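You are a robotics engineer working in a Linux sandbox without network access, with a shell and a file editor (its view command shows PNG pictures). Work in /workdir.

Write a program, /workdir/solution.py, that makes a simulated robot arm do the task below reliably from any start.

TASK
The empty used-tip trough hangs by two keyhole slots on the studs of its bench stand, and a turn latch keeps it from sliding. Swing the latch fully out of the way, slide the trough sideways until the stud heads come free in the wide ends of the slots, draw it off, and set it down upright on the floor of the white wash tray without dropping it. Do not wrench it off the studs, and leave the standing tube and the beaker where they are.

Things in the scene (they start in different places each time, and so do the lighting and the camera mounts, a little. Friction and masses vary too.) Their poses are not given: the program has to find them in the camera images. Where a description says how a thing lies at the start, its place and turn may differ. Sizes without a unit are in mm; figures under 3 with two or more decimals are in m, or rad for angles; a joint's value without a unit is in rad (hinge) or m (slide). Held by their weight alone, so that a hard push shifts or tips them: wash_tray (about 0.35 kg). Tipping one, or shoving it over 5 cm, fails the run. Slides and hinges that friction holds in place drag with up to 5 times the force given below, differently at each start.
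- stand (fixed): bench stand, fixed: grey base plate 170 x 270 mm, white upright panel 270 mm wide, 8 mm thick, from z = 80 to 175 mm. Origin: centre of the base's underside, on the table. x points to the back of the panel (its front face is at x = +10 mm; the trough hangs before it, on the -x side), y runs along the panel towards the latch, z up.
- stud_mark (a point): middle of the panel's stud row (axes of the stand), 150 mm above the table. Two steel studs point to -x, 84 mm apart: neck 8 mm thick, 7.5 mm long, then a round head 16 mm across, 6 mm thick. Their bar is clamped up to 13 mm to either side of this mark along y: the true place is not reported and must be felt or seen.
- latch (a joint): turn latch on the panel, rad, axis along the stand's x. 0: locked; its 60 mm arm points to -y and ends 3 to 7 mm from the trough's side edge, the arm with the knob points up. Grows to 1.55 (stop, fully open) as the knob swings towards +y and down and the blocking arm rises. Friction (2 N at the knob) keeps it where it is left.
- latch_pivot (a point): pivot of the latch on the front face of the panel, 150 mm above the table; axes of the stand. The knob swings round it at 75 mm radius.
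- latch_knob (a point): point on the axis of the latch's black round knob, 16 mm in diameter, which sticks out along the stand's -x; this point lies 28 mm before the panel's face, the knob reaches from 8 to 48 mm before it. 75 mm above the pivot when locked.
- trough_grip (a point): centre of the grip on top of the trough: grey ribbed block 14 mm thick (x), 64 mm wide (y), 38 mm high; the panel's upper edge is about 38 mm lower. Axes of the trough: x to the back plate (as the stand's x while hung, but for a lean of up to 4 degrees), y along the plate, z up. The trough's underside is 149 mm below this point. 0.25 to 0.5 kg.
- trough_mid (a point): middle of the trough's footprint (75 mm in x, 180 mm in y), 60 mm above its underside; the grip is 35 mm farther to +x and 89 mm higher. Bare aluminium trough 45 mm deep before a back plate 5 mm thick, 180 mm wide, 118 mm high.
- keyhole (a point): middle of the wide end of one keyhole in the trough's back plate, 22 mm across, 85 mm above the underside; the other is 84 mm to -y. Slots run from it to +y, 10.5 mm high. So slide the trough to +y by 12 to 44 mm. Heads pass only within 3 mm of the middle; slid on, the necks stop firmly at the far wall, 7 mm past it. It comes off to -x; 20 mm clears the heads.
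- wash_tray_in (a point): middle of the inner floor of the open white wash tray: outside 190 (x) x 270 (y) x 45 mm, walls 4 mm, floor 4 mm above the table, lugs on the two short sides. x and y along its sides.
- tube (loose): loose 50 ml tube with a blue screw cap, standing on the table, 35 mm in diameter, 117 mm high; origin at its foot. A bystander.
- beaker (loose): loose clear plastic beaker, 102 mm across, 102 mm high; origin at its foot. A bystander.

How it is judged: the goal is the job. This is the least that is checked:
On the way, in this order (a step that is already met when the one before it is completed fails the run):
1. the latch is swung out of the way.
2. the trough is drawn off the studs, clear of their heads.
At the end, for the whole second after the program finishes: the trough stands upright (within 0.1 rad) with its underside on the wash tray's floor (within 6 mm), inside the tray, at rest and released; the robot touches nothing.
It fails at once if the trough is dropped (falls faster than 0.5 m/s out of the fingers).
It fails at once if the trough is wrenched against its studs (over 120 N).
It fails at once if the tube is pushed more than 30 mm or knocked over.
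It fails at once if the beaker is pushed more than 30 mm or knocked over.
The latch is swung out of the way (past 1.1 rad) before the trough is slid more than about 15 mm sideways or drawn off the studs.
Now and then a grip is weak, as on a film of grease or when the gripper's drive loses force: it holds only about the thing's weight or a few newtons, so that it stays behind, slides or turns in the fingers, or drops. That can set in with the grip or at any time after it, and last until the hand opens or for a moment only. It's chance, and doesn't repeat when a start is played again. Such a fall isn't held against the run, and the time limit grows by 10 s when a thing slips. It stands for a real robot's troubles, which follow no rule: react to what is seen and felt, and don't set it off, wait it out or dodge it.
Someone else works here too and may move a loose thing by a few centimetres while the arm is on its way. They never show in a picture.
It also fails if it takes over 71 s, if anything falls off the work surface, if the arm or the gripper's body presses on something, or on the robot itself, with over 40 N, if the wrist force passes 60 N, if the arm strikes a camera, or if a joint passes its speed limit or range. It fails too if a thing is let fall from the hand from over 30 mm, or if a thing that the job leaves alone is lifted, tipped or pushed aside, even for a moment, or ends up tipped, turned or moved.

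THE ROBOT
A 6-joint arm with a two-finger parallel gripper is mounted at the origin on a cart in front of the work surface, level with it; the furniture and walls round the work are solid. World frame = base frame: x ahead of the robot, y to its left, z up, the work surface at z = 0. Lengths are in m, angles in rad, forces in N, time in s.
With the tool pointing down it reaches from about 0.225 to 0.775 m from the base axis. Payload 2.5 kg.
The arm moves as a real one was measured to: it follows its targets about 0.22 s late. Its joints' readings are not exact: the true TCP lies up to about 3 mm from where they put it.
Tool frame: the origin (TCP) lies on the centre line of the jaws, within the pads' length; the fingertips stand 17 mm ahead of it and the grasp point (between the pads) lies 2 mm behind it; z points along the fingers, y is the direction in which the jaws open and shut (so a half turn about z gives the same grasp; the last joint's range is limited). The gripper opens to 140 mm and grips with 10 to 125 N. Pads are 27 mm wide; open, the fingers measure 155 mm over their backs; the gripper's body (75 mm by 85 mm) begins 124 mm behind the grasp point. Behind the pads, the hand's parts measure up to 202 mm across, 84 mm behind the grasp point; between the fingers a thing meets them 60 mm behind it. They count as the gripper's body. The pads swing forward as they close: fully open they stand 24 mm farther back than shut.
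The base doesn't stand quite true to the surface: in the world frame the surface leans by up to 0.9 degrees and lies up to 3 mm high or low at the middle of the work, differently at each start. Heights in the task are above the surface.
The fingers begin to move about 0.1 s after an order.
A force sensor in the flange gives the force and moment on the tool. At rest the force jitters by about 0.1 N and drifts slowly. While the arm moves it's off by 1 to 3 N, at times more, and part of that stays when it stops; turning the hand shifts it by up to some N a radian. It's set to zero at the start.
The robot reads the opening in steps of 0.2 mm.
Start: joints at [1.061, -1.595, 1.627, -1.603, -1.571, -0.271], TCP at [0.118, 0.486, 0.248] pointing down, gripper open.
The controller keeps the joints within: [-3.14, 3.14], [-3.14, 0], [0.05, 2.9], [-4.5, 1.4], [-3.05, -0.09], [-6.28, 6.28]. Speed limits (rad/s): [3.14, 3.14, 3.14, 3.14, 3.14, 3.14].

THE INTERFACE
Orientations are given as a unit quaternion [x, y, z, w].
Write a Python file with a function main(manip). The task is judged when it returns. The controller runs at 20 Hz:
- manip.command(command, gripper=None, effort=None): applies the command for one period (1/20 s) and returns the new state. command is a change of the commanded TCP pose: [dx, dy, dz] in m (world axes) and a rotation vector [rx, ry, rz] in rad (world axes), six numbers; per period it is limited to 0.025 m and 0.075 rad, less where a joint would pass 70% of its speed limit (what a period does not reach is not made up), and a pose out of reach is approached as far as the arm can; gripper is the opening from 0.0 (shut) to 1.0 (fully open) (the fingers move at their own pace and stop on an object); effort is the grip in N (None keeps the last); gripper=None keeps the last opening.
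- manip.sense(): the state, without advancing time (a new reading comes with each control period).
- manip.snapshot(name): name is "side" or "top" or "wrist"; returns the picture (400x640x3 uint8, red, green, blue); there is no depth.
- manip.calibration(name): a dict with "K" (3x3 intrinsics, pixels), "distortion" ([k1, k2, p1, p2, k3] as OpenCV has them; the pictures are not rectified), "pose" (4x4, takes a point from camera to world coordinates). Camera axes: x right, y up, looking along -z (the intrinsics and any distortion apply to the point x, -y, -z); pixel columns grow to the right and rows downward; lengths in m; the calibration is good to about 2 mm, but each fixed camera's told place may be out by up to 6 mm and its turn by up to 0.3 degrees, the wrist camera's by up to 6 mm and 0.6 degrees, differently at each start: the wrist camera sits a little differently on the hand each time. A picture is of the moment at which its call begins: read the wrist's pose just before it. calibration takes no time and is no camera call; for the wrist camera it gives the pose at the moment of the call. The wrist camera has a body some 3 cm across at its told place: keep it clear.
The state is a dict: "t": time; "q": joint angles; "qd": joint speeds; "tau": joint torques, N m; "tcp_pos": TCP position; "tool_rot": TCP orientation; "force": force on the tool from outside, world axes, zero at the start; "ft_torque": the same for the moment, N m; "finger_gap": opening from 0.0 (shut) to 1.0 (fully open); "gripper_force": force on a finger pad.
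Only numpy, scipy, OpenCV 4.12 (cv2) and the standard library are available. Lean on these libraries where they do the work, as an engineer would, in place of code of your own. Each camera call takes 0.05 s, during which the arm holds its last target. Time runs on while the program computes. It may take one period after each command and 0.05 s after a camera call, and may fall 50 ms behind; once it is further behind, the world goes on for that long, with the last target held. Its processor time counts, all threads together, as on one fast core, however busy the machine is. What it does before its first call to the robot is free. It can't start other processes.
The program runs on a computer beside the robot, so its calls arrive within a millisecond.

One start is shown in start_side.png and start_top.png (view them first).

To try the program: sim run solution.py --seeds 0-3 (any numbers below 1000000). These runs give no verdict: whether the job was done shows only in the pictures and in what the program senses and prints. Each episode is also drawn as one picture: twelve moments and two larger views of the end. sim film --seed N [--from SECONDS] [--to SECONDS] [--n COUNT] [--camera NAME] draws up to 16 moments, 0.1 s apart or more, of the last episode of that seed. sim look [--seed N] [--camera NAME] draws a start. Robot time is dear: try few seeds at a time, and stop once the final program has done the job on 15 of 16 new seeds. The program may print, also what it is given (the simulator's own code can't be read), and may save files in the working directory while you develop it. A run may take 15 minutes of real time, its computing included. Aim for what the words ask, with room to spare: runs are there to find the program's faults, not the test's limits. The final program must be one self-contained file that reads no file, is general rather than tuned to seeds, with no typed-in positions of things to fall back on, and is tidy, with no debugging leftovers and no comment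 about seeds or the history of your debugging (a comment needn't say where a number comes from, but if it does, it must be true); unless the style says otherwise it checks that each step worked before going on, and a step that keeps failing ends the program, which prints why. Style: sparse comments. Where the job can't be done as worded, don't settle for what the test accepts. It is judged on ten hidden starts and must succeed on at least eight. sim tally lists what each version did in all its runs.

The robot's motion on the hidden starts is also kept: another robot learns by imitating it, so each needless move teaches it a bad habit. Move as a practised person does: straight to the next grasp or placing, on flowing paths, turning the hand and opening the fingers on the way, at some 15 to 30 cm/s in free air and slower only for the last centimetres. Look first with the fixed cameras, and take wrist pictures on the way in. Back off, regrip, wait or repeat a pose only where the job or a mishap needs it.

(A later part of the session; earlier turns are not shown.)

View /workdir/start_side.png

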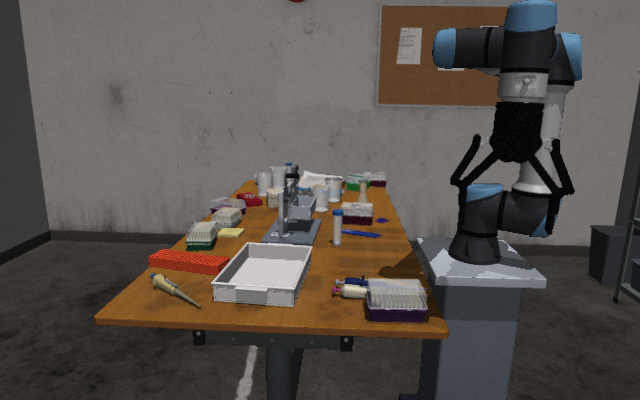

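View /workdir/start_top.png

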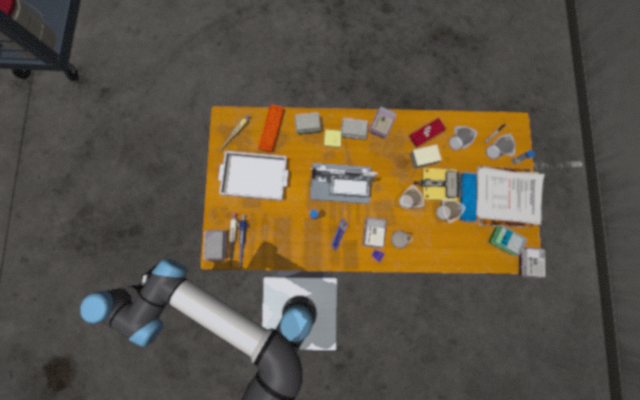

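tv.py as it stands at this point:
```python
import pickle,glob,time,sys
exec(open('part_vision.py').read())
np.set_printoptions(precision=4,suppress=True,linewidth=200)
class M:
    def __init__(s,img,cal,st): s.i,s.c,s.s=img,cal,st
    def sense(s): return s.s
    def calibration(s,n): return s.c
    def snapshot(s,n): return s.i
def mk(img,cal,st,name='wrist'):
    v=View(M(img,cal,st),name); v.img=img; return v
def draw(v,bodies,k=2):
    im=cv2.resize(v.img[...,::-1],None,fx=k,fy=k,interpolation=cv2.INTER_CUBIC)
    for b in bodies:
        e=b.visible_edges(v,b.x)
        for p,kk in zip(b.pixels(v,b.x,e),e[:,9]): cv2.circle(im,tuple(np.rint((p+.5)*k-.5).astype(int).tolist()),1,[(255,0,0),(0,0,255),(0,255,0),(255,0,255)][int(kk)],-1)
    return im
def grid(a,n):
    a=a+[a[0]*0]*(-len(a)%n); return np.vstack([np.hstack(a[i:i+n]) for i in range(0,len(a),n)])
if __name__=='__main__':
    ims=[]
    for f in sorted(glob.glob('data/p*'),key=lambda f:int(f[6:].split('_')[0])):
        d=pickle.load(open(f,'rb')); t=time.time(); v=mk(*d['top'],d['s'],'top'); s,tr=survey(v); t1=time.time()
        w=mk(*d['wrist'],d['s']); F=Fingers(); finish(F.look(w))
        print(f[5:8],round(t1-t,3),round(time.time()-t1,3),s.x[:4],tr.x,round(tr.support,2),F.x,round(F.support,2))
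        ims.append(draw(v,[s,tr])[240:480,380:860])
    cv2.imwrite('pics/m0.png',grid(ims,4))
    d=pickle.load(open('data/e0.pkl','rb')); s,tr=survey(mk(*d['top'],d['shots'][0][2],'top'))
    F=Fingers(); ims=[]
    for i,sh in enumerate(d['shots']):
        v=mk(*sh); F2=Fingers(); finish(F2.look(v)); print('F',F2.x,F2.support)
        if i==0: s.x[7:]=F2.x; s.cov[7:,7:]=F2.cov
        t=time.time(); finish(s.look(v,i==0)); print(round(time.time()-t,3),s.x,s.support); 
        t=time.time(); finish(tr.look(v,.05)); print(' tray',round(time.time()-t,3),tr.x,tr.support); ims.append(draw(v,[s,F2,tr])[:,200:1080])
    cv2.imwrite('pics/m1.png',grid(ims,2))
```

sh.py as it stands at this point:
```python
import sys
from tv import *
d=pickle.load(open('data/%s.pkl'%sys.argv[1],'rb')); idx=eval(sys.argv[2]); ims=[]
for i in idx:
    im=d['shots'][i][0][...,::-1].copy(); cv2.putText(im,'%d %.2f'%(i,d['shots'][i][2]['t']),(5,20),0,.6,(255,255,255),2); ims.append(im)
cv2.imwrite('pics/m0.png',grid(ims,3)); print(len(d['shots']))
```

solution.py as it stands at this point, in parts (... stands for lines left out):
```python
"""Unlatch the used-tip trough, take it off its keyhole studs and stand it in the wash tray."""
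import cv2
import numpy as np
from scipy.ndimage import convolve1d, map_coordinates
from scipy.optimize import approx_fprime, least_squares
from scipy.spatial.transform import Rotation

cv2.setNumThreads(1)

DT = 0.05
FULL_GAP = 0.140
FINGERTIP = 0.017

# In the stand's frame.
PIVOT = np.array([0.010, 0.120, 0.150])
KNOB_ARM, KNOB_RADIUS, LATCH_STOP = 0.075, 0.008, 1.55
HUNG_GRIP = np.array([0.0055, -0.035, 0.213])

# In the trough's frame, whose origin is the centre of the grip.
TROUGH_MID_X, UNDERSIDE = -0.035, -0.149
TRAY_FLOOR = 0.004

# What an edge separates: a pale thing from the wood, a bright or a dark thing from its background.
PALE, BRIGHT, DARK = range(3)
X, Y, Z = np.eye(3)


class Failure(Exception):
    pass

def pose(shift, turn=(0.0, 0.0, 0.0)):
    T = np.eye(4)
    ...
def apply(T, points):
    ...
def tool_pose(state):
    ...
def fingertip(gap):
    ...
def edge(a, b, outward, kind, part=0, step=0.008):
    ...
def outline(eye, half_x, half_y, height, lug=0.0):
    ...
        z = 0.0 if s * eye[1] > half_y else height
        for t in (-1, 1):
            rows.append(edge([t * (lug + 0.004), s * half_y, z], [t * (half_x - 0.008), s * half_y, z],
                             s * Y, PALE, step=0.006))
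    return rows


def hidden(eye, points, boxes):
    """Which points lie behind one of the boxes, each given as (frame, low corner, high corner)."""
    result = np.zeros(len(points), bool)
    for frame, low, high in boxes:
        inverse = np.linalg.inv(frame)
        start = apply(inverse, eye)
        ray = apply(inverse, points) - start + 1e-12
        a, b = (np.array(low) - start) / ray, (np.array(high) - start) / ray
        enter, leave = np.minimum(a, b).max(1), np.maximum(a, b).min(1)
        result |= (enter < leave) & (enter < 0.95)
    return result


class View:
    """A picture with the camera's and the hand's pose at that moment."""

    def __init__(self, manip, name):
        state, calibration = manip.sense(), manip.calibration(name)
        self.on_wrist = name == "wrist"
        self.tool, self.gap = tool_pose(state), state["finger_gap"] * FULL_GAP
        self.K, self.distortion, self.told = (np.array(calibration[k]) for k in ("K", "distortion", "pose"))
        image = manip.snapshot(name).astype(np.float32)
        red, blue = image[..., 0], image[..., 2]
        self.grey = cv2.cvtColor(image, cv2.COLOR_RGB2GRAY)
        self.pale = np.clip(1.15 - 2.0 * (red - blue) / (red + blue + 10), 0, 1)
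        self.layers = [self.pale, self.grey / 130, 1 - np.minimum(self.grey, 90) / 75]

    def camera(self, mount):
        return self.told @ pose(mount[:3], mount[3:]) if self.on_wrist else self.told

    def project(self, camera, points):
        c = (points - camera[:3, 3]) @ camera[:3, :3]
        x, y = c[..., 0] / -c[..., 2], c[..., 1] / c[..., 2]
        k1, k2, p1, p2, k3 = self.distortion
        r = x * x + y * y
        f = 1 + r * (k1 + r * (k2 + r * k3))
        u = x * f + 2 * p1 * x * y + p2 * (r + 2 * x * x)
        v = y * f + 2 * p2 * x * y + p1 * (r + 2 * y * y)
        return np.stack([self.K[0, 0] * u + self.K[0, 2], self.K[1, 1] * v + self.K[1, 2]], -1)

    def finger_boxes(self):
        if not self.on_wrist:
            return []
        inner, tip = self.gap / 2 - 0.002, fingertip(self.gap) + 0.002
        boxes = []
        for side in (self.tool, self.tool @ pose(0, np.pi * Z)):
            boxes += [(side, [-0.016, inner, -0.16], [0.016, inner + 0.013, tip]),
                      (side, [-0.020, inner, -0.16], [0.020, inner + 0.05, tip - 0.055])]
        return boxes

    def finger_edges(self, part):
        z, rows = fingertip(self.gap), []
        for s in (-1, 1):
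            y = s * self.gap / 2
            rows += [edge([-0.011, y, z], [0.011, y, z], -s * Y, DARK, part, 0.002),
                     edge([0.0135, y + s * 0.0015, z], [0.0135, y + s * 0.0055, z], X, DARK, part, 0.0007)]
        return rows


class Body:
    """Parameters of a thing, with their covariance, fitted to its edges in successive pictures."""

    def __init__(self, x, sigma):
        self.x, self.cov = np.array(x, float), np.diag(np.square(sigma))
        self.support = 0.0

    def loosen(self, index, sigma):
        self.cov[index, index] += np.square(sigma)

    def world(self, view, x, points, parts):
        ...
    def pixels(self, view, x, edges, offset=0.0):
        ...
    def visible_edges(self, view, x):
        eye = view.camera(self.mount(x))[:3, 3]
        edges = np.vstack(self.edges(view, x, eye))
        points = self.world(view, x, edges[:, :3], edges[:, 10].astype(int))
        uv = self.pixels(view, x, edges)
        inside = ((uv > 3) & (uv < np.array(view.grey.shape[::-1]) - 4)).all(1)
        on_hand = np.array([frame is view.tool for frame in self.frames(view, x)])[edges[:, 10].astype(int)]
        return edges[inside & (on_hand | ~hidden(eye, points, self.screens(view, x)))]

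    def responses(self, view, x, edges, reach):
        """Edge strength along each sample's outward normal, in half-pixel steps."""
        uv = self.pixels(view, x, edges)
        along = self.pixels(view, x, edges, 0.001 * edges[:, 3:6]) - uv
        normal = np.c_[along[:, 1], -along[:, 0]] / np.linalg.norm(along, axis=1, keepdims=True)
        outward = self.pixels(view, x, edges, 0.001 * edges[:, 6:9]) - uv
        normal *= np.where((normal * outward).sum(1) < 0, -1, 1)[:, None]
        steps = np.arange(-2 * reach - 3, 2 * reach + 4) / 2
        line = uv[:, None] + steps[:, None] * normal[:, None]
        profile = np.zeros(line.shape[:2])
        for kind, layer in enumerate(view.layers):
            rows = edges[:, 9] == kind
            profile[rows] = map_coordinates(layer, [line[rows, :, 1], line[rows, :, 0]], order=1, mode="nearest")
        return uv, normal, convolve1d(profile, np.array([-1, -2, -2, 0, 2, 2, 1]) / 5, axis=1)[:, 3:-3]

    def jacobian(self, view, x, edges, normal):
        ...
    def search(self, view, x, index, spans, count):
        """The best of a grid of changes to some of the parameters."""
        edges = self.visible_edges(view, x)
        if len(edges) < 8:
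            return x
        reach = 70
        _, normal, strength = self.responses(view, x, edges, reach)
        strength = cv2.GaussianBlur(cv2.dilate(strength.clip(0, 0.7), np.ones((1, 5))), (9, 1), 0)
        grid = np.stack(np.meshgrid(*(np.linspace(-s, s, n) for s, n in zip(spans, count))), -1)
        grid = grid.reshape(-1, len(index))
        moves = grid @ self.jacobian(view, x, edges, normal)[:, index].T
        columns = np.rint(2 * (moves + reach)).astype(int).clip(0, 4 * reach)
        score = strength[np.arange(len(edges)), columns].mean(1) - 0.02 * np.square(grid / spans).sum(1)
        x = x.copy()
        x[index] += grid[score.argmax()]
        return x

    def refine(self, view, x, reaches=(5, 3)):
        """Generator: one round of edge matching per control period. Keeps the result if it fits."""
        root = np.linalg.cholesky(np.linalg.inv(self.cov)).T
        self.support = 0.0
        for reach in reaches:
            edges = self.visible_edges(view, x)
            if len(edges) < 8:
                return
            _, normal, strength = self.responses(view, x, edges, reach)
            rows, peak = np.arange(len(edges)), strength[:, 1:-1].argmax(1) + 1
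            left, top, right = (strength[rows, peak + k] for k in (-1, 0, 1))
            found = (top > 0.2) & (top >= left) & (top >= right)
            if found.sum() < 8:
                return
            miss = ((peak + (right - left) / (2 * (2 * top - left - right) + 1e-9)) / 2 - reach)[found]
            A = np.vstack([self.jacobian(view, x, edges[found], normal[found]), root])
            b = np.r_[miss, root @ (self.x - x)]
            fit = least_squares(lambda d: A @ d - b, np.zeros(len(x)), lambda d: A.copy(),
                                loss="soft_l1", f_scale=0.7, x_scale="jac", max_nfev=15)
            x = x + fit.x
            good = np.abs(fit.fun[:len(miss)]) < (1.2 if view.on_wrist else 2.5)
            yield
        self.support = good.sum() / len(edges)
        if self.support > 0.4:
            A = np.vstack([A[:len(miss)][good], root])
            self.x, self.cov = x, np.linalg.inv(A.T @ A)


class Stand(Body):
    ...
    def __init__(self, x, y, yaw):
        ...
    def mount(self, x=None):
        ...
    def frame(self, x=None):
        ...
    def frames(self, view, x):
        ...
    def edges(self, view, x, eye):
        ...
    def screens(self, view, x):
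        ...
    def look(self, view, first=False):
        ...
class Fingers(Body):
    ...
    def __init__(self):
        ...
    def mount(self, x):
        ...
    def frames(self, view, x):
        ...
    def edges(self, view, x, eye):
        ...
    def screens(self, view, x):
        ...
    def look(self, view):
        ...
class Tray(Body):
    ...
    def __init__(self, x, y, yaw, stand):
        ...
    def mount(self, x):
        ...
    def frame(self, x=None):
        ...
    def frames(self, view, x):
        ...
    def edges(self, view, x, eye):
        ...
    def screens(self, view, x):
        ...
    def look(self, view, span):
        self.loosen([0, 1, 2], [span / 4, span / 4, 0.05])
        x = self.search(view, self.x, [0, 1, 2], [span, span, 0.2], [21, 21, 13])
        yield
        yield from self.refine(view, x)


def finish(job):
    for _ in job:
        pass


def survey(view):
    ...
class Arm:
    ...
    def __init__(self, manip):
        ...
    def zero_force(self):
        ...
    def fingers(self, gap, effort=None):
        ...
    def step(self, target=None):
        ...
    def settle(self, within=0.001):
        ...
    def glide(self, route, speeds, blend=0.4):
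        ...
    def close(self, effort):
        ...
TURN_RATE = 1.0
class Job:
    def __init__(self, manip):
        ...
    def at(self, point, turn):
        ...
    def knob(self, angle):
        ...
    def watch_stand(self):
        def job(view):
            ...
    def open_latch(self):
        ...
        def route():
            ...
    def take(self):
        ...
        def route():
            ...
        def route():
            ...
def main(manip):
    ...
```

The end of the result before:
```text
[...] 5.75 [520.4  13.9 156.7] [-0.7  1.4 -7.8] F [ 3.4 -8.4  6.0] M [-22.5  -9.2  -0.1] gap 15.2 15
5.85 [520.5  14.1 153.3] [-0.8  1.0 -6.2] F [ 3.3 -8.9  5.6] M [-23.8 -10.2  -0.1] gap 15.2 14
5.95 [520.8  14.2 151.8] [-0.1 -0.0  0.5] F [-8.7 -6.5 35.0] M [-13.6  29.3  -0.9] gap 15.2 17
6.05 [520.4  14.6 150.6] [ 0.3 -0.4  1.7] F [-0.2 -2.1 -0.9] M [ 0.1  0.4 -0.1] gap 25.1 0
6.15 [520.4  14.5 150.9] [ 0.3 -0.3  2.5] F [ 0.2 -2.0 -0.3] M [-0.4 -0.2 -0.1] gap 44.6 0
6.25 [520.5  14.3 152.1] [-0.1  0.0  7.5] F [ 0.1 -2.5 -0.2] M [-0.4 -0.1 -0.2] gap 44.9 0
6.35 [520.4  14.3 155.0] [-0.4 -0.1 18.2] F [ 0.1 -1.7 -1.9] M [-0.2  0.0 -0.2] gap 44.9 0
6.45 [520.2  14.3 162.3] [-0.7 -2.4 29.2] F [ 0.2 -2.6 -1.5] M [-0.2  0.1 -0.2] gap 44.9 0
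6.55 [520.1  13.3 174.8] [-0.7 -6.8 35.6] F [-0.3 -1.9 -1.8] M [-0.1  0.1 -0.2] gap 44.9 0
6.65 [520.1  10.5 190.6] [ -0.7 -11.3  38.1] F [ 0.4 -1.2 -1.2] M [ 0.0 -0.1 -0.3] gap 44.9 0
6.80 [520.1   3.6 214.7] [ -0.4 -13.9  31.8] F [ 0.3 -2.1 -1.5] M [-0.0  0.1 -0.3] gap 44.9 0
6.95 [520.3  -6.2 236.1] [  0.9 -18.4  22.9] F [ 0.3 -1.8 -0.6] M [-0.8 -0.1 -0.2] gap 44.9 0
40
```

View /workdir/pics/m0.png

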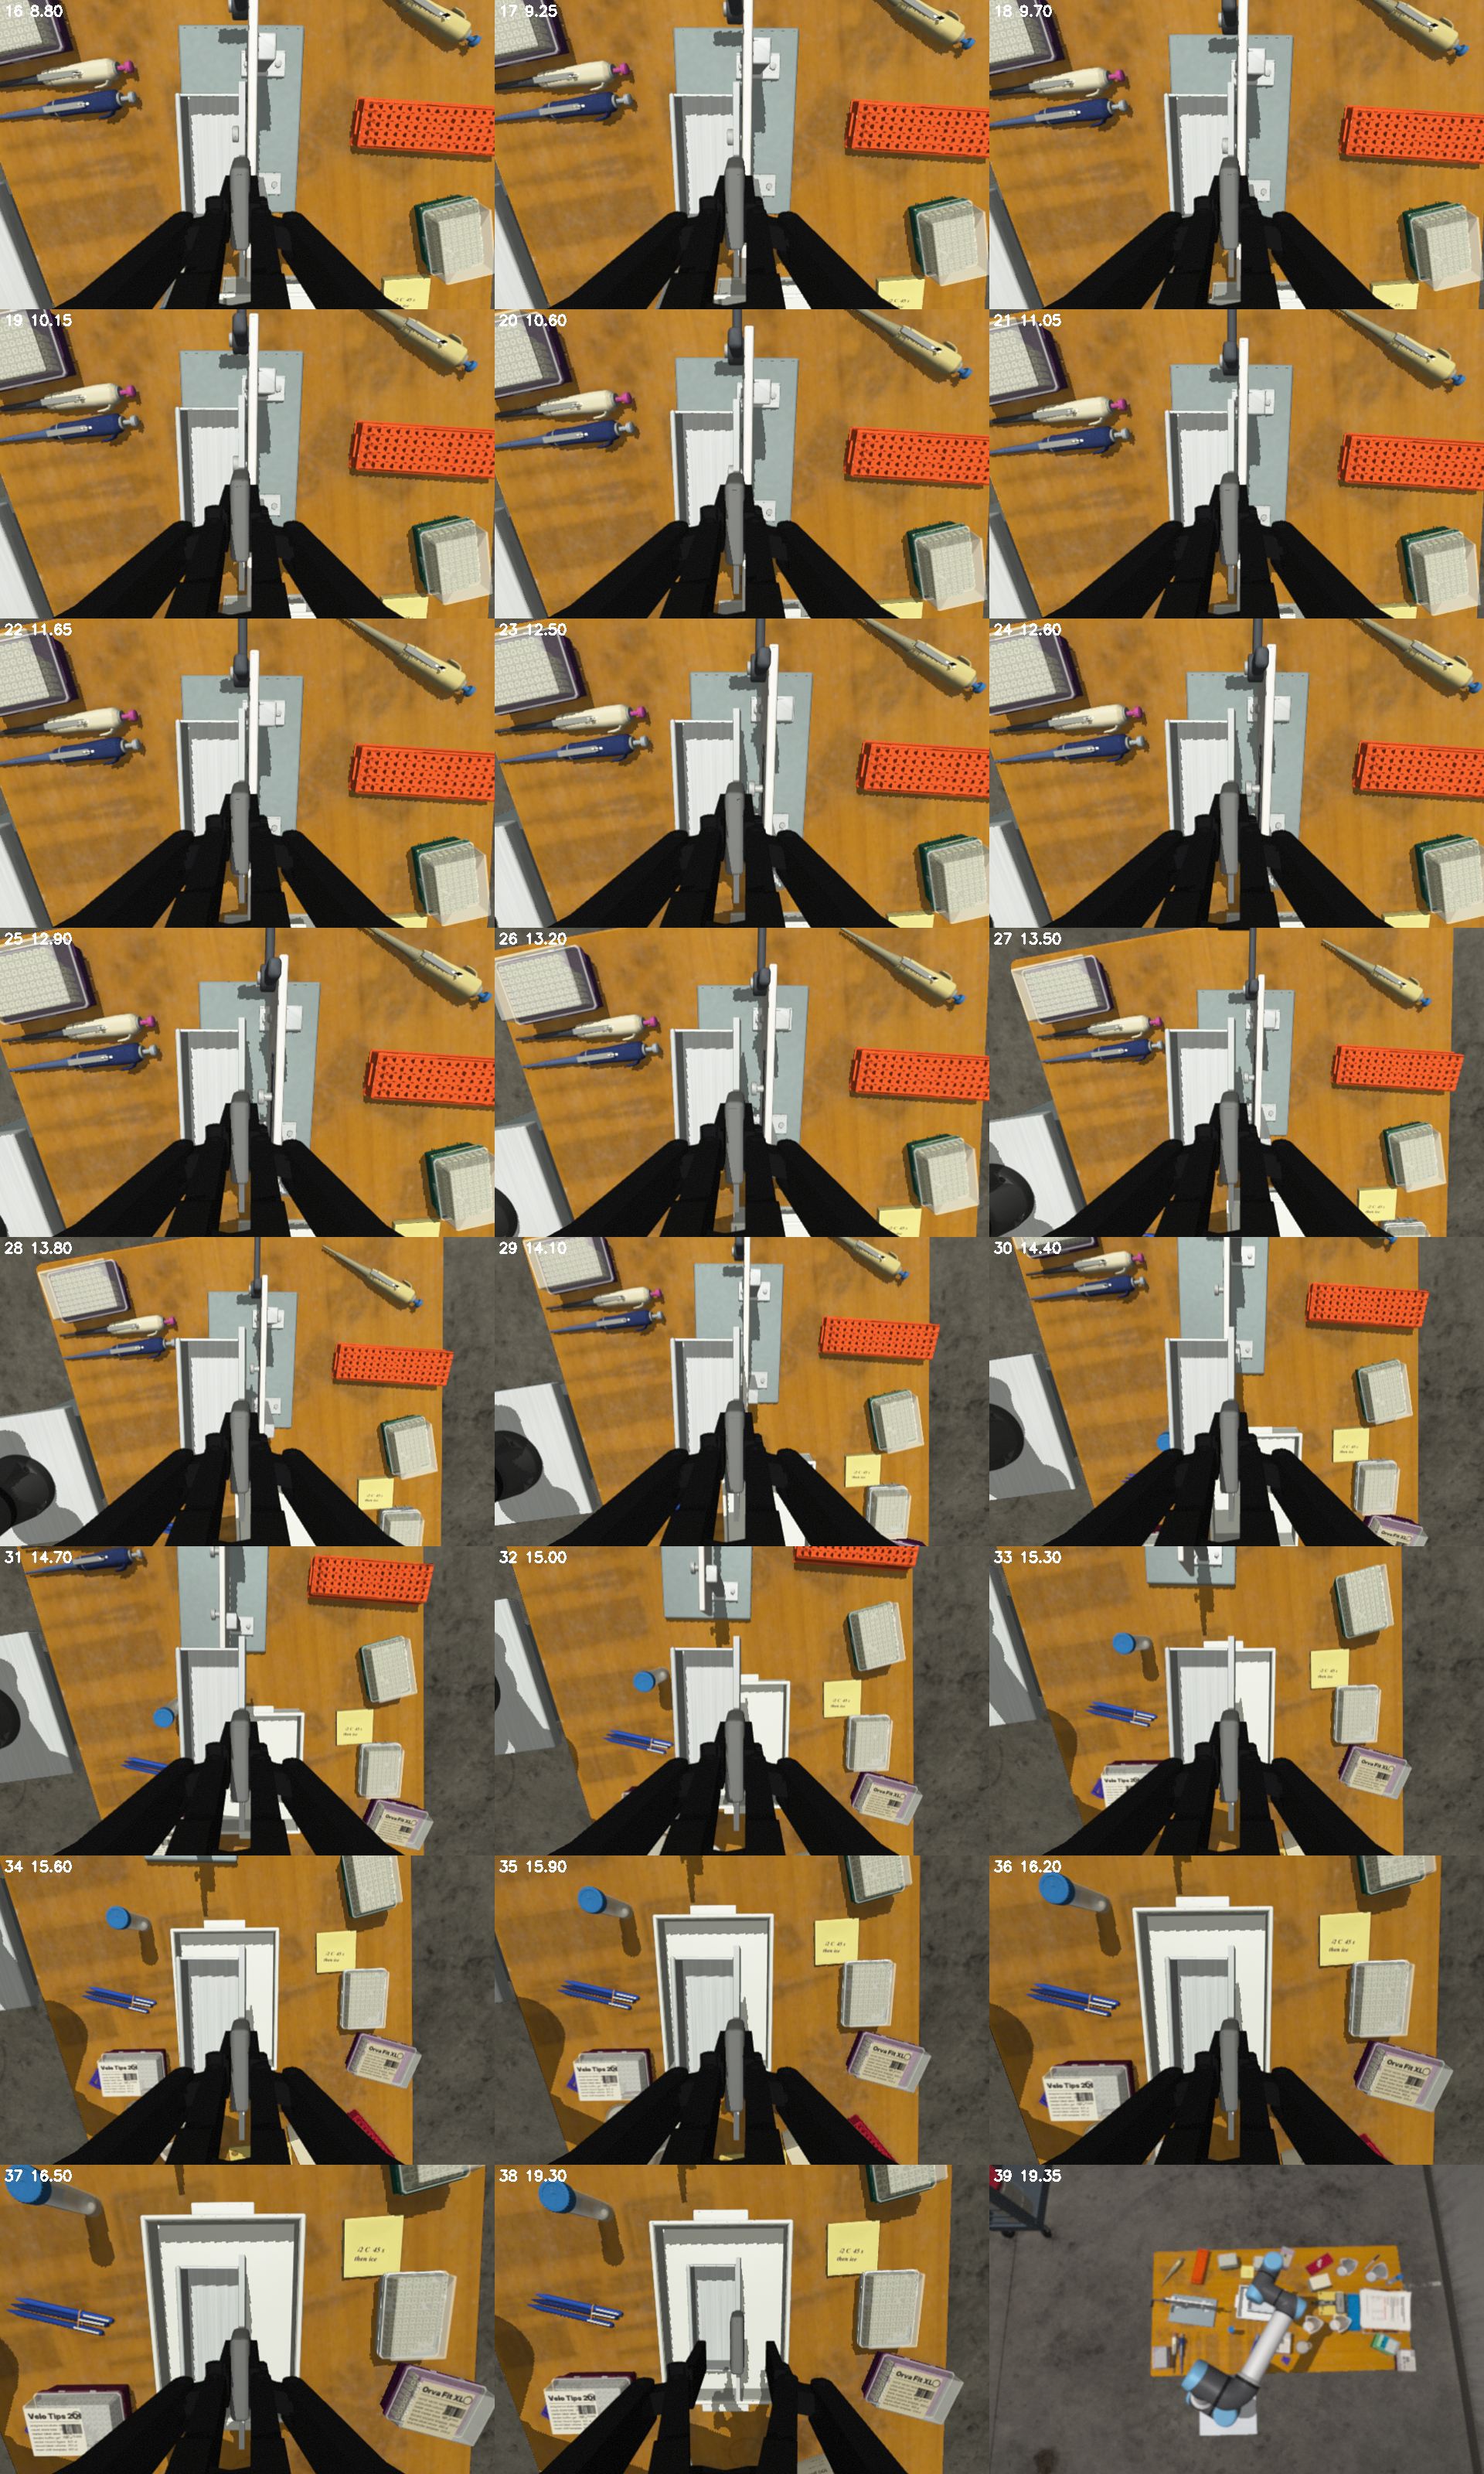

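```bash
cd /workdir; python3 - <<'E'
s=open('part_vision.py').read()
s=s.replace('''# What an edge separates: a pale thing from the wood, a bright or a dark thing from its background.
PALE, BRIGHT, DARK = range(3)''','''# Kinds of edge: a pale thing on the wood, a bright or a dark thing on anything, or any contrast.
PALE, BRIGHT, DARK, ANY = range(4)''')
s=s.replace('''TROUGH_MID_X, UNDERSIDE = -0.035, -0.149
''','''FOOT = np.array([-0.035, 0.0, -0.149])
GRIP_BOX = ([-0.0068, -0.032, -0.019], [0.0068, 0.032, 0.019])
PLATE_BOX = ([-0.0025, -0.090, -0.149], [0.0025, 0.090, -0.031])
BIN_BOX = ([-0.0725, -0.080, -0.149], [-0.0025, 0.080, -0.104])
''')
s=s.replace("1 - np.minimum(self.grey, 90) / 75]","1 - np.minimum(self.grey, 90) / 75,\n                       np.sqrt(blue + 20) / 4.5]")
s=s.replace('''        return uv, normal, convolve1d(profile, np.array([-1, -2, -2, 0, 2, 2, 1]) / 5, axis=1)[:, 3:-3]
''','''        fall = convolve1d(profile, np.array([-1, -2, -2, 0, 2, 2, 1]) / 5, axis=1)[:, 3:-3]
        return normal, np.where(edges[:, 9:10] == ANY, np.abs(fall), fall)
''')
s=s.replace('''    def responses(self, view, x, edges, reach):
        """Edge strength along each sample's outward normal, in half-pixel steps."""
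        uv = self.pixels(view, x, edges)
        along = self.pixels(view, x, edges, 0.001 * edges[:, 3:6]) - uv
        normal = np.c_[along[:, 1], -along[:, 0]] / np.linalg.norm(along, axis=1, keepdims=True)
        outward = self.pixels(view, x, edges, 0.001 * edges[:, 6:9]) - uv
        normal *= np.where((normal * outward).sum(1) < 0, -1, 1)[:, None]
''','''    def normals(self, view, x, edges):
        uv = self.pixels(view, x, edges)
        along = self.pixels(view, x, edges, 0.001 * edges[:, 3:6]) - uv
        normal = np.c_[along[:, 1], -along[:, 0]] / np.linalg.norm(along, axis=1, keepdims=True)
        outward = self.pixels(view, x, edges, 0.001 * edges[:, 6:9]) - uv
        return uv, normal * np.where((normal * outward).sum(1) < 0, -1, 1)[:, None]

    def responses(self, view, x, edges, reach):
        """Edge strength along each sample's outward normal, in half-pixel steps."""
        uv, normal = self.normals(view, x, edges)
''').replace("_, normal, strength = self.responses","normal, strength = self.responses")
s=s.replace("result |= (enter < leave) & (enter < 0.95)","result |= (enter < leave) & (enter < limit)").replace("def hidden(eye, points, boxes):","def hidden(eye, points, boxes, limit):")
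s=s.replace("self.screens(view, x)))]","self.screens(view, x), self.limit))]")
s=s.replace('''successive pictures."""

''','''successive pictures."""

    limit = 0.95  # a screen hides an edge if it begins within this share of the way to it

''')
s=s.replace('''def finish(job):''','''class Trough(Body):
    """Position (0-2) and rotation vector (3-5) of the grip."""

    limit = 0.995

    def __init__(self, frame, stand):
        super().__init__(np.r_[frame[:3, 3], Rotation.from_matrix(frame[:3, :3]).as_rotvec()],
                         [0.004] * 3 + [0.03] * 3)
        self.stand = stand

    def mount(self, x):
        return self.stand.mount()

    def frame(self, x=None):
        x = self.x if x is None else x
        return pose(x[:3], x[3:])

    def frames(self, view, x):
        return [self.frame(x)]

    def edges(self, view, x, eye):
        return [TROUGH_EDGES]

    def screens(self, view, x):
        frame = self.frame(x)
        own = [(frame, np.add(low, 0.0004), np.add(high, -0.0004)) for low, high in (GRIP_BOX, PLATE_BOX, BIN_BOX)]
        return own + view.finger_boxes() + [(self.stand.frame(), [0.01, -0.135, 0.08], [0.018, 0.135, 0.175])]

    def scores(self, view, shifts, spread):
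        """How much of the outline lies on edges of the picture, for each shift of the trough."""
        edges = self.visible_edges(view, self.x)
        if len(edges) < 40:
            return np.zeros(len(shifts))
        _, normal = self.normals(view, self.x, edges)
        maps = view.edge_maps(spread)
        heading = np.rint(np.arctan2(normal[:, 1], normal[:, 0]) / np.pi * len(maps)).astype(int) % len(maps)
        points = apply(self.frame(), edges[:, :3]) + shifts[:, None]
        u, v = np.rint(view.project(view.camera(self.stand.mount()), points)).astype(int).transpose(2, 0, 1)
        return maps[heading, v.clip(0, maps.shape[1] - 1), u.clip(0, maps.shape[2] - 1)].mean(1)


def box_edges(low, high, step):
    rows = []
    for corner in itertools.product((0, 1), repeat=3):
        for axis in np.flatnonzero(np.equal(corner, 0)):
            a, along = np.where(corner, high, low), np.eye(3)[axis]
            length = high[axis] - low[axis]
            inset = min(0.004, length / 4)
            rows.append(edge(a + inset * along, a + (length - inset) * along, np.zeros(3), ANY,
                             step=min(step, length / 4)))
    return rows


TROUGH_EDGES = np.vstack(box_edges(*GRIP_BOX, 0.005) + box_edges(*PLATE_BOX, 0.012) + box_edges(*BIN_BOX, 0.008)
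                         + box_edges([-0.0695, -0.077, -0.146], [-0.0055, 0.077, -0.104], 0.012))


def lattice(axes, *steps):
    """All combinations of steps along the given axes."""
    return np.array(list(itertools.product(*steps))) @ np.array(axes)


def find_trough(view, stand, frames, shifts, spread, keep=1):
    """The best of the given frames and shifts, refined."""
    ranked = []
    for frame in frames:
        scores = Trough(frame, stand).scores(view, shifts, spread)
        ranked.append((scores.max(), pose(shifts[scores.argmax()]) @ frame))
    ranked.sort(key=lambda item: -item[0])
    troughs = [Trough(frame, stand) for _, frame in ranked[:keep]]
    for trough in troughs:
        finish(trough.refine(view, trough.x, (spread + 1, 2, 2)))
    return max(troughs, key=lambda trough: trough.support)


def finish(job):''')
s=s.replace('''    def finger_boxes(self):''','''    def edge_maps(self, spread):
        """Edge strength for eight directions, widened by some pixels."""
        if spread not in self.maps:
            gx, gy = (cv2.Sobel(self.layers[ANY], -1, *order, scale=0.25) for order in ((1, 0), (0, 1)))
            maps = []
            for a in np.arange(8) * np.pi / 8:
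                across, along = gx * np.float32(np.cos(a)), gx * np.float32(np.sin(a))
                across, along = across + gy * np.float32(np.sin(a)), along - gy * np.float32(np.cos(a))
                strength = np.clip((np.abs(across) - np.abs(along) - 0.08) / 0.25, 0, 1)
                wide = cv2.dilate(strength, np.ones((2 * spread - 1,) * 2))
                maps.append(cv2.blur(wide, (2 * spread - 1,) * 2))
            self.maps[spread] = np.array(maps)
        return self.maps[spread]

    def finger_boxes(self):''')
s=s.replace("        self.layers = [","        self.maps = {}\n        self.layers = [")
s=s.replace("import cv2\n","import itertools\n\nimport cv2\n",1)
open('part_vision.py','w').write(s)
E
cat > tt.py <<'E'
from tv import *
def load(name):
    d=pickle.load(open('data/%s.pkl'%name,'rb')); V=[mk(*s) for s in d['shots']]
    s,tr=survey(V[0]); F=Fingers(); finish(F.look(V[1])); s.x[7:]=F.x; s.cov[7:,7:]=F.cov
    i=2
    while V[i].gap>.02:
        if i==6: s.x[6]=1.55; s.loosen([6],.1)
        finish(s.look(V[i],i==2)); i+=1
    return V,s,tr,i
if __name__=='__main__':
  ims=[]
  for name in ['r75204','r57418','r31181','r48133','r610','r21616']:
    V,s,tr,i0=load(name); print(name)
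    H=pose([0,0,-.007])@pose(0,[np.pi,0,0])@pose(0,[0,0,-np.pi/2])
    for i in list(range(i0,len(V)-2,3))+[len(V)-2]:
        v=V[i]; f=(v.tool if i<len(V)-2 else pose([0,0,-.09])@v.tool)@H; t=time.time()
        T=find_trough(v,s,[f@pose(0,[r,0,0]) for r in (0,)],lattice(f[:3,1:3].T,np.arange(-.03,.031,.002),np.arange(-.03,.007,.003)),2)
        D=np.linalg.inv(f)@T.frame(); print(i,round(time.time()-t,3),(D[:3,3]*1000).round(1),np.degrees(Rotation.from_matrix(D[:3,:3]).as_rotvec()).round(1),round(T.support,2))
        if i in(i0,i0+12,len(V)-2): ims.append(draw(v,[T])[150:750,400:720])
  cv2.imwrite('pics/m0.png',grid(ims,6))
E
OMP_NUM_THREADS=1 python3 tt.py
```

View /workdir/pics/m0.png

```text
r75204
16 0.023 [ 0.5 -1.2 -1. ] [-0.3  0.3 -0. ] 0.7
19 0.027 [ 0.1 -3.3 -2.4] [-0.4  0.6  0. ] 0.72
22 0.028 [ 0.1 -7.3 -2.6] [-0.4  0.5 -0.1] 0.78
25 0.028 [ 0.1 -6.4 -2.5] [-0.8  0.6 -0.1] 0.78
28 0.028 [ 0.  -6.4 -3. ] [-0.8  0.6 -0.2] 0.77
31 0.028 [ 0.1 -6.5 -2.5] [-0.7  0.5 -0. ] 0.75
34 0.028 [ -0.1 -10.1 -16.4] [-0.8 -0.2 -0.4] 0.64
37 0.027 [ 0.1 -8.  -7.3] [-1.5  0.  -0.3] 0.59
38 0.028 [  0.2 -11.1 -14.2] [ 0.  -0.4 -0.4] 0.61
r57418
16 0.02 [ 0.5 -3.  -1.4] [ 0.4  0.2 -0.1] 0.77
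19 0.019 [ 0.5 -1.3 -1.3] [-0.3  0.2 -0.1] 0.72
22 0.019 [ 0.5 -4.5 -5.2] [-0.2  0.1 -0.1] 0.66
25 0.02 [ 0.4 -3.9 -0.4] [-0.5  0.1 -0. ] 0.65
28 0.019 [ 0.3 -3.4 -1.2] [ 0.7  0.2 -0.1] 0.77
31 0.019 [ 0.3 -5.  -8.3] [ 0.  0. -0.] 0.67
34 0.019 [ 0.4 -5.  -5.5] [0.  0.2 0.1] 0.72
37 0.02 [ 0.2 -5.2 -5.8] [0.2 0.1 0. ] 0.63
38 0.019 [  0.6  -4.7 -10.4] [ 0.3 -0.8  0.6] 0.52
r31181
15 0.019 [ 0.6 -0.4  4.5] [0.4 0.2 0. ] 0.71
18 0.019 [ 0.6 -0.7  3.3] [0.6 0.3 0.1] 0.68
21 0.019 [ 0.6 -0.8  4.3] [0.7 0.2 0.2] 0.68
24 0.018 [ 0.4 -1.3  4. ] [0.9 0.1 0.1] 0.64
27 0.02 [ 0.3 -1.4  4. ] [0.9 0.1 0.1] 0.63
30 0.02 [ 1.  -0.   5.1] [0.5 0.2 0.4] 0.58
33 0.019 [ 0.7 -1.3  3.2] [-0.1 -0.   0.3] 0.55
36 0.019 [ 0.7 -0.9  1.6] [-0.2 -0.1  0.5] 0.49
37 0.021 [  0.8  -2.6 -12.9] [0.1 0.5 0.1] 0.63
r48133
15 0.018 [ 0.6 -0.4 -1.5] [0.5 0.3 0. ] 0.69
18 0.018 [ 0.5 -0.6 -1.5] [0.7 0.3 0.1] 0.68
21 0.021 [ 0.6 -0.6 -1.7] [0.7 0.4 0. ] 0.64
24 0.02 [ 0.6 -0.4 -1.5] [0.5 0.4 0. ] 0.6
27 0.021 [ 0.6 -0.5 -1.1] [ 0.5  0.3 -0.1] 0.65
30 0.023 [ 0.2 -0.9 -1.1] [ 0.5  0.1 -0.5] 0.62
33 0.019 [ 0.6 -0.4  0.4] [-0.3  0.1 -0.2] 0.59
36 0.019 [-0.4 -1.3 -2.2] [ 0.1  0.5 -0.2] 0.49
r610
15 0.017 [ 0.3 -1.6 -1.6] [ 0.2  0.6 -0.1] 0.75
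18 0.017 [ 0.3 -1.7 -1.7] [ 0.3  0.5 -0.1] 0.72
21 0.017 [ 0.3 -1.5 -1.4] [ 0.2  0.5 -0.1] 0.76
24 0.017 [ 0.4 -1.9 -2.2] [ 0.5  0.6 -0.1] 0.71
27 0.016 [ 0.4 -1.7 -1.8] [0.3 0.6 0. ] 0.69
30 0.018 [ 0.4 -2.9 -2.7] [1.  0.6 0.1] 0.64
33 0.019 [ 0.4 -1.7 -1.2] [ 0.3  0.5 -0.1] 0.79
36 0.018 [ 0.1 -2.9 -5.2] [-0.5 -0.2 -0.2] 0.72
38 0.019 [  0.8  -3.4 -15.1] [0.5 0.3 0.3] 0.6
r21616
15 0.021 [ 0.3 -0.3 -2.7] [0.6 0.2 0.1] 0.69
18 0.018 [ 0.2  0.3 -0.6] [1.1 0.2 0. ] 0.76
21 0.018 [ 0.3  0.6 -0.6] [0.8 0.4 0.1] 0.74
24 0.024 [ 0.3  0.7 -0.5] [0.9 0.4 0. ] 0.74
27 0.019 [ 0.4 -0.8 -1.3] [1.6 0.3 0.1] 0.73
30 0.019 [0.4 0.  1. ] [ 1.3  0.3 -0.1] 0.68
33 0.021 [ 0.1 -1.3 -3.8] [ 0.8 -0.3 -0.2] 0.68
36 0.024 [ 0.3 -1.  -3.6] [ 0.7 -0.1 -0.2] 0.59
39 0.019 [ 0.3 -0.8 -7.9] [ 0.5  0.3 -0.1] 0.55
```

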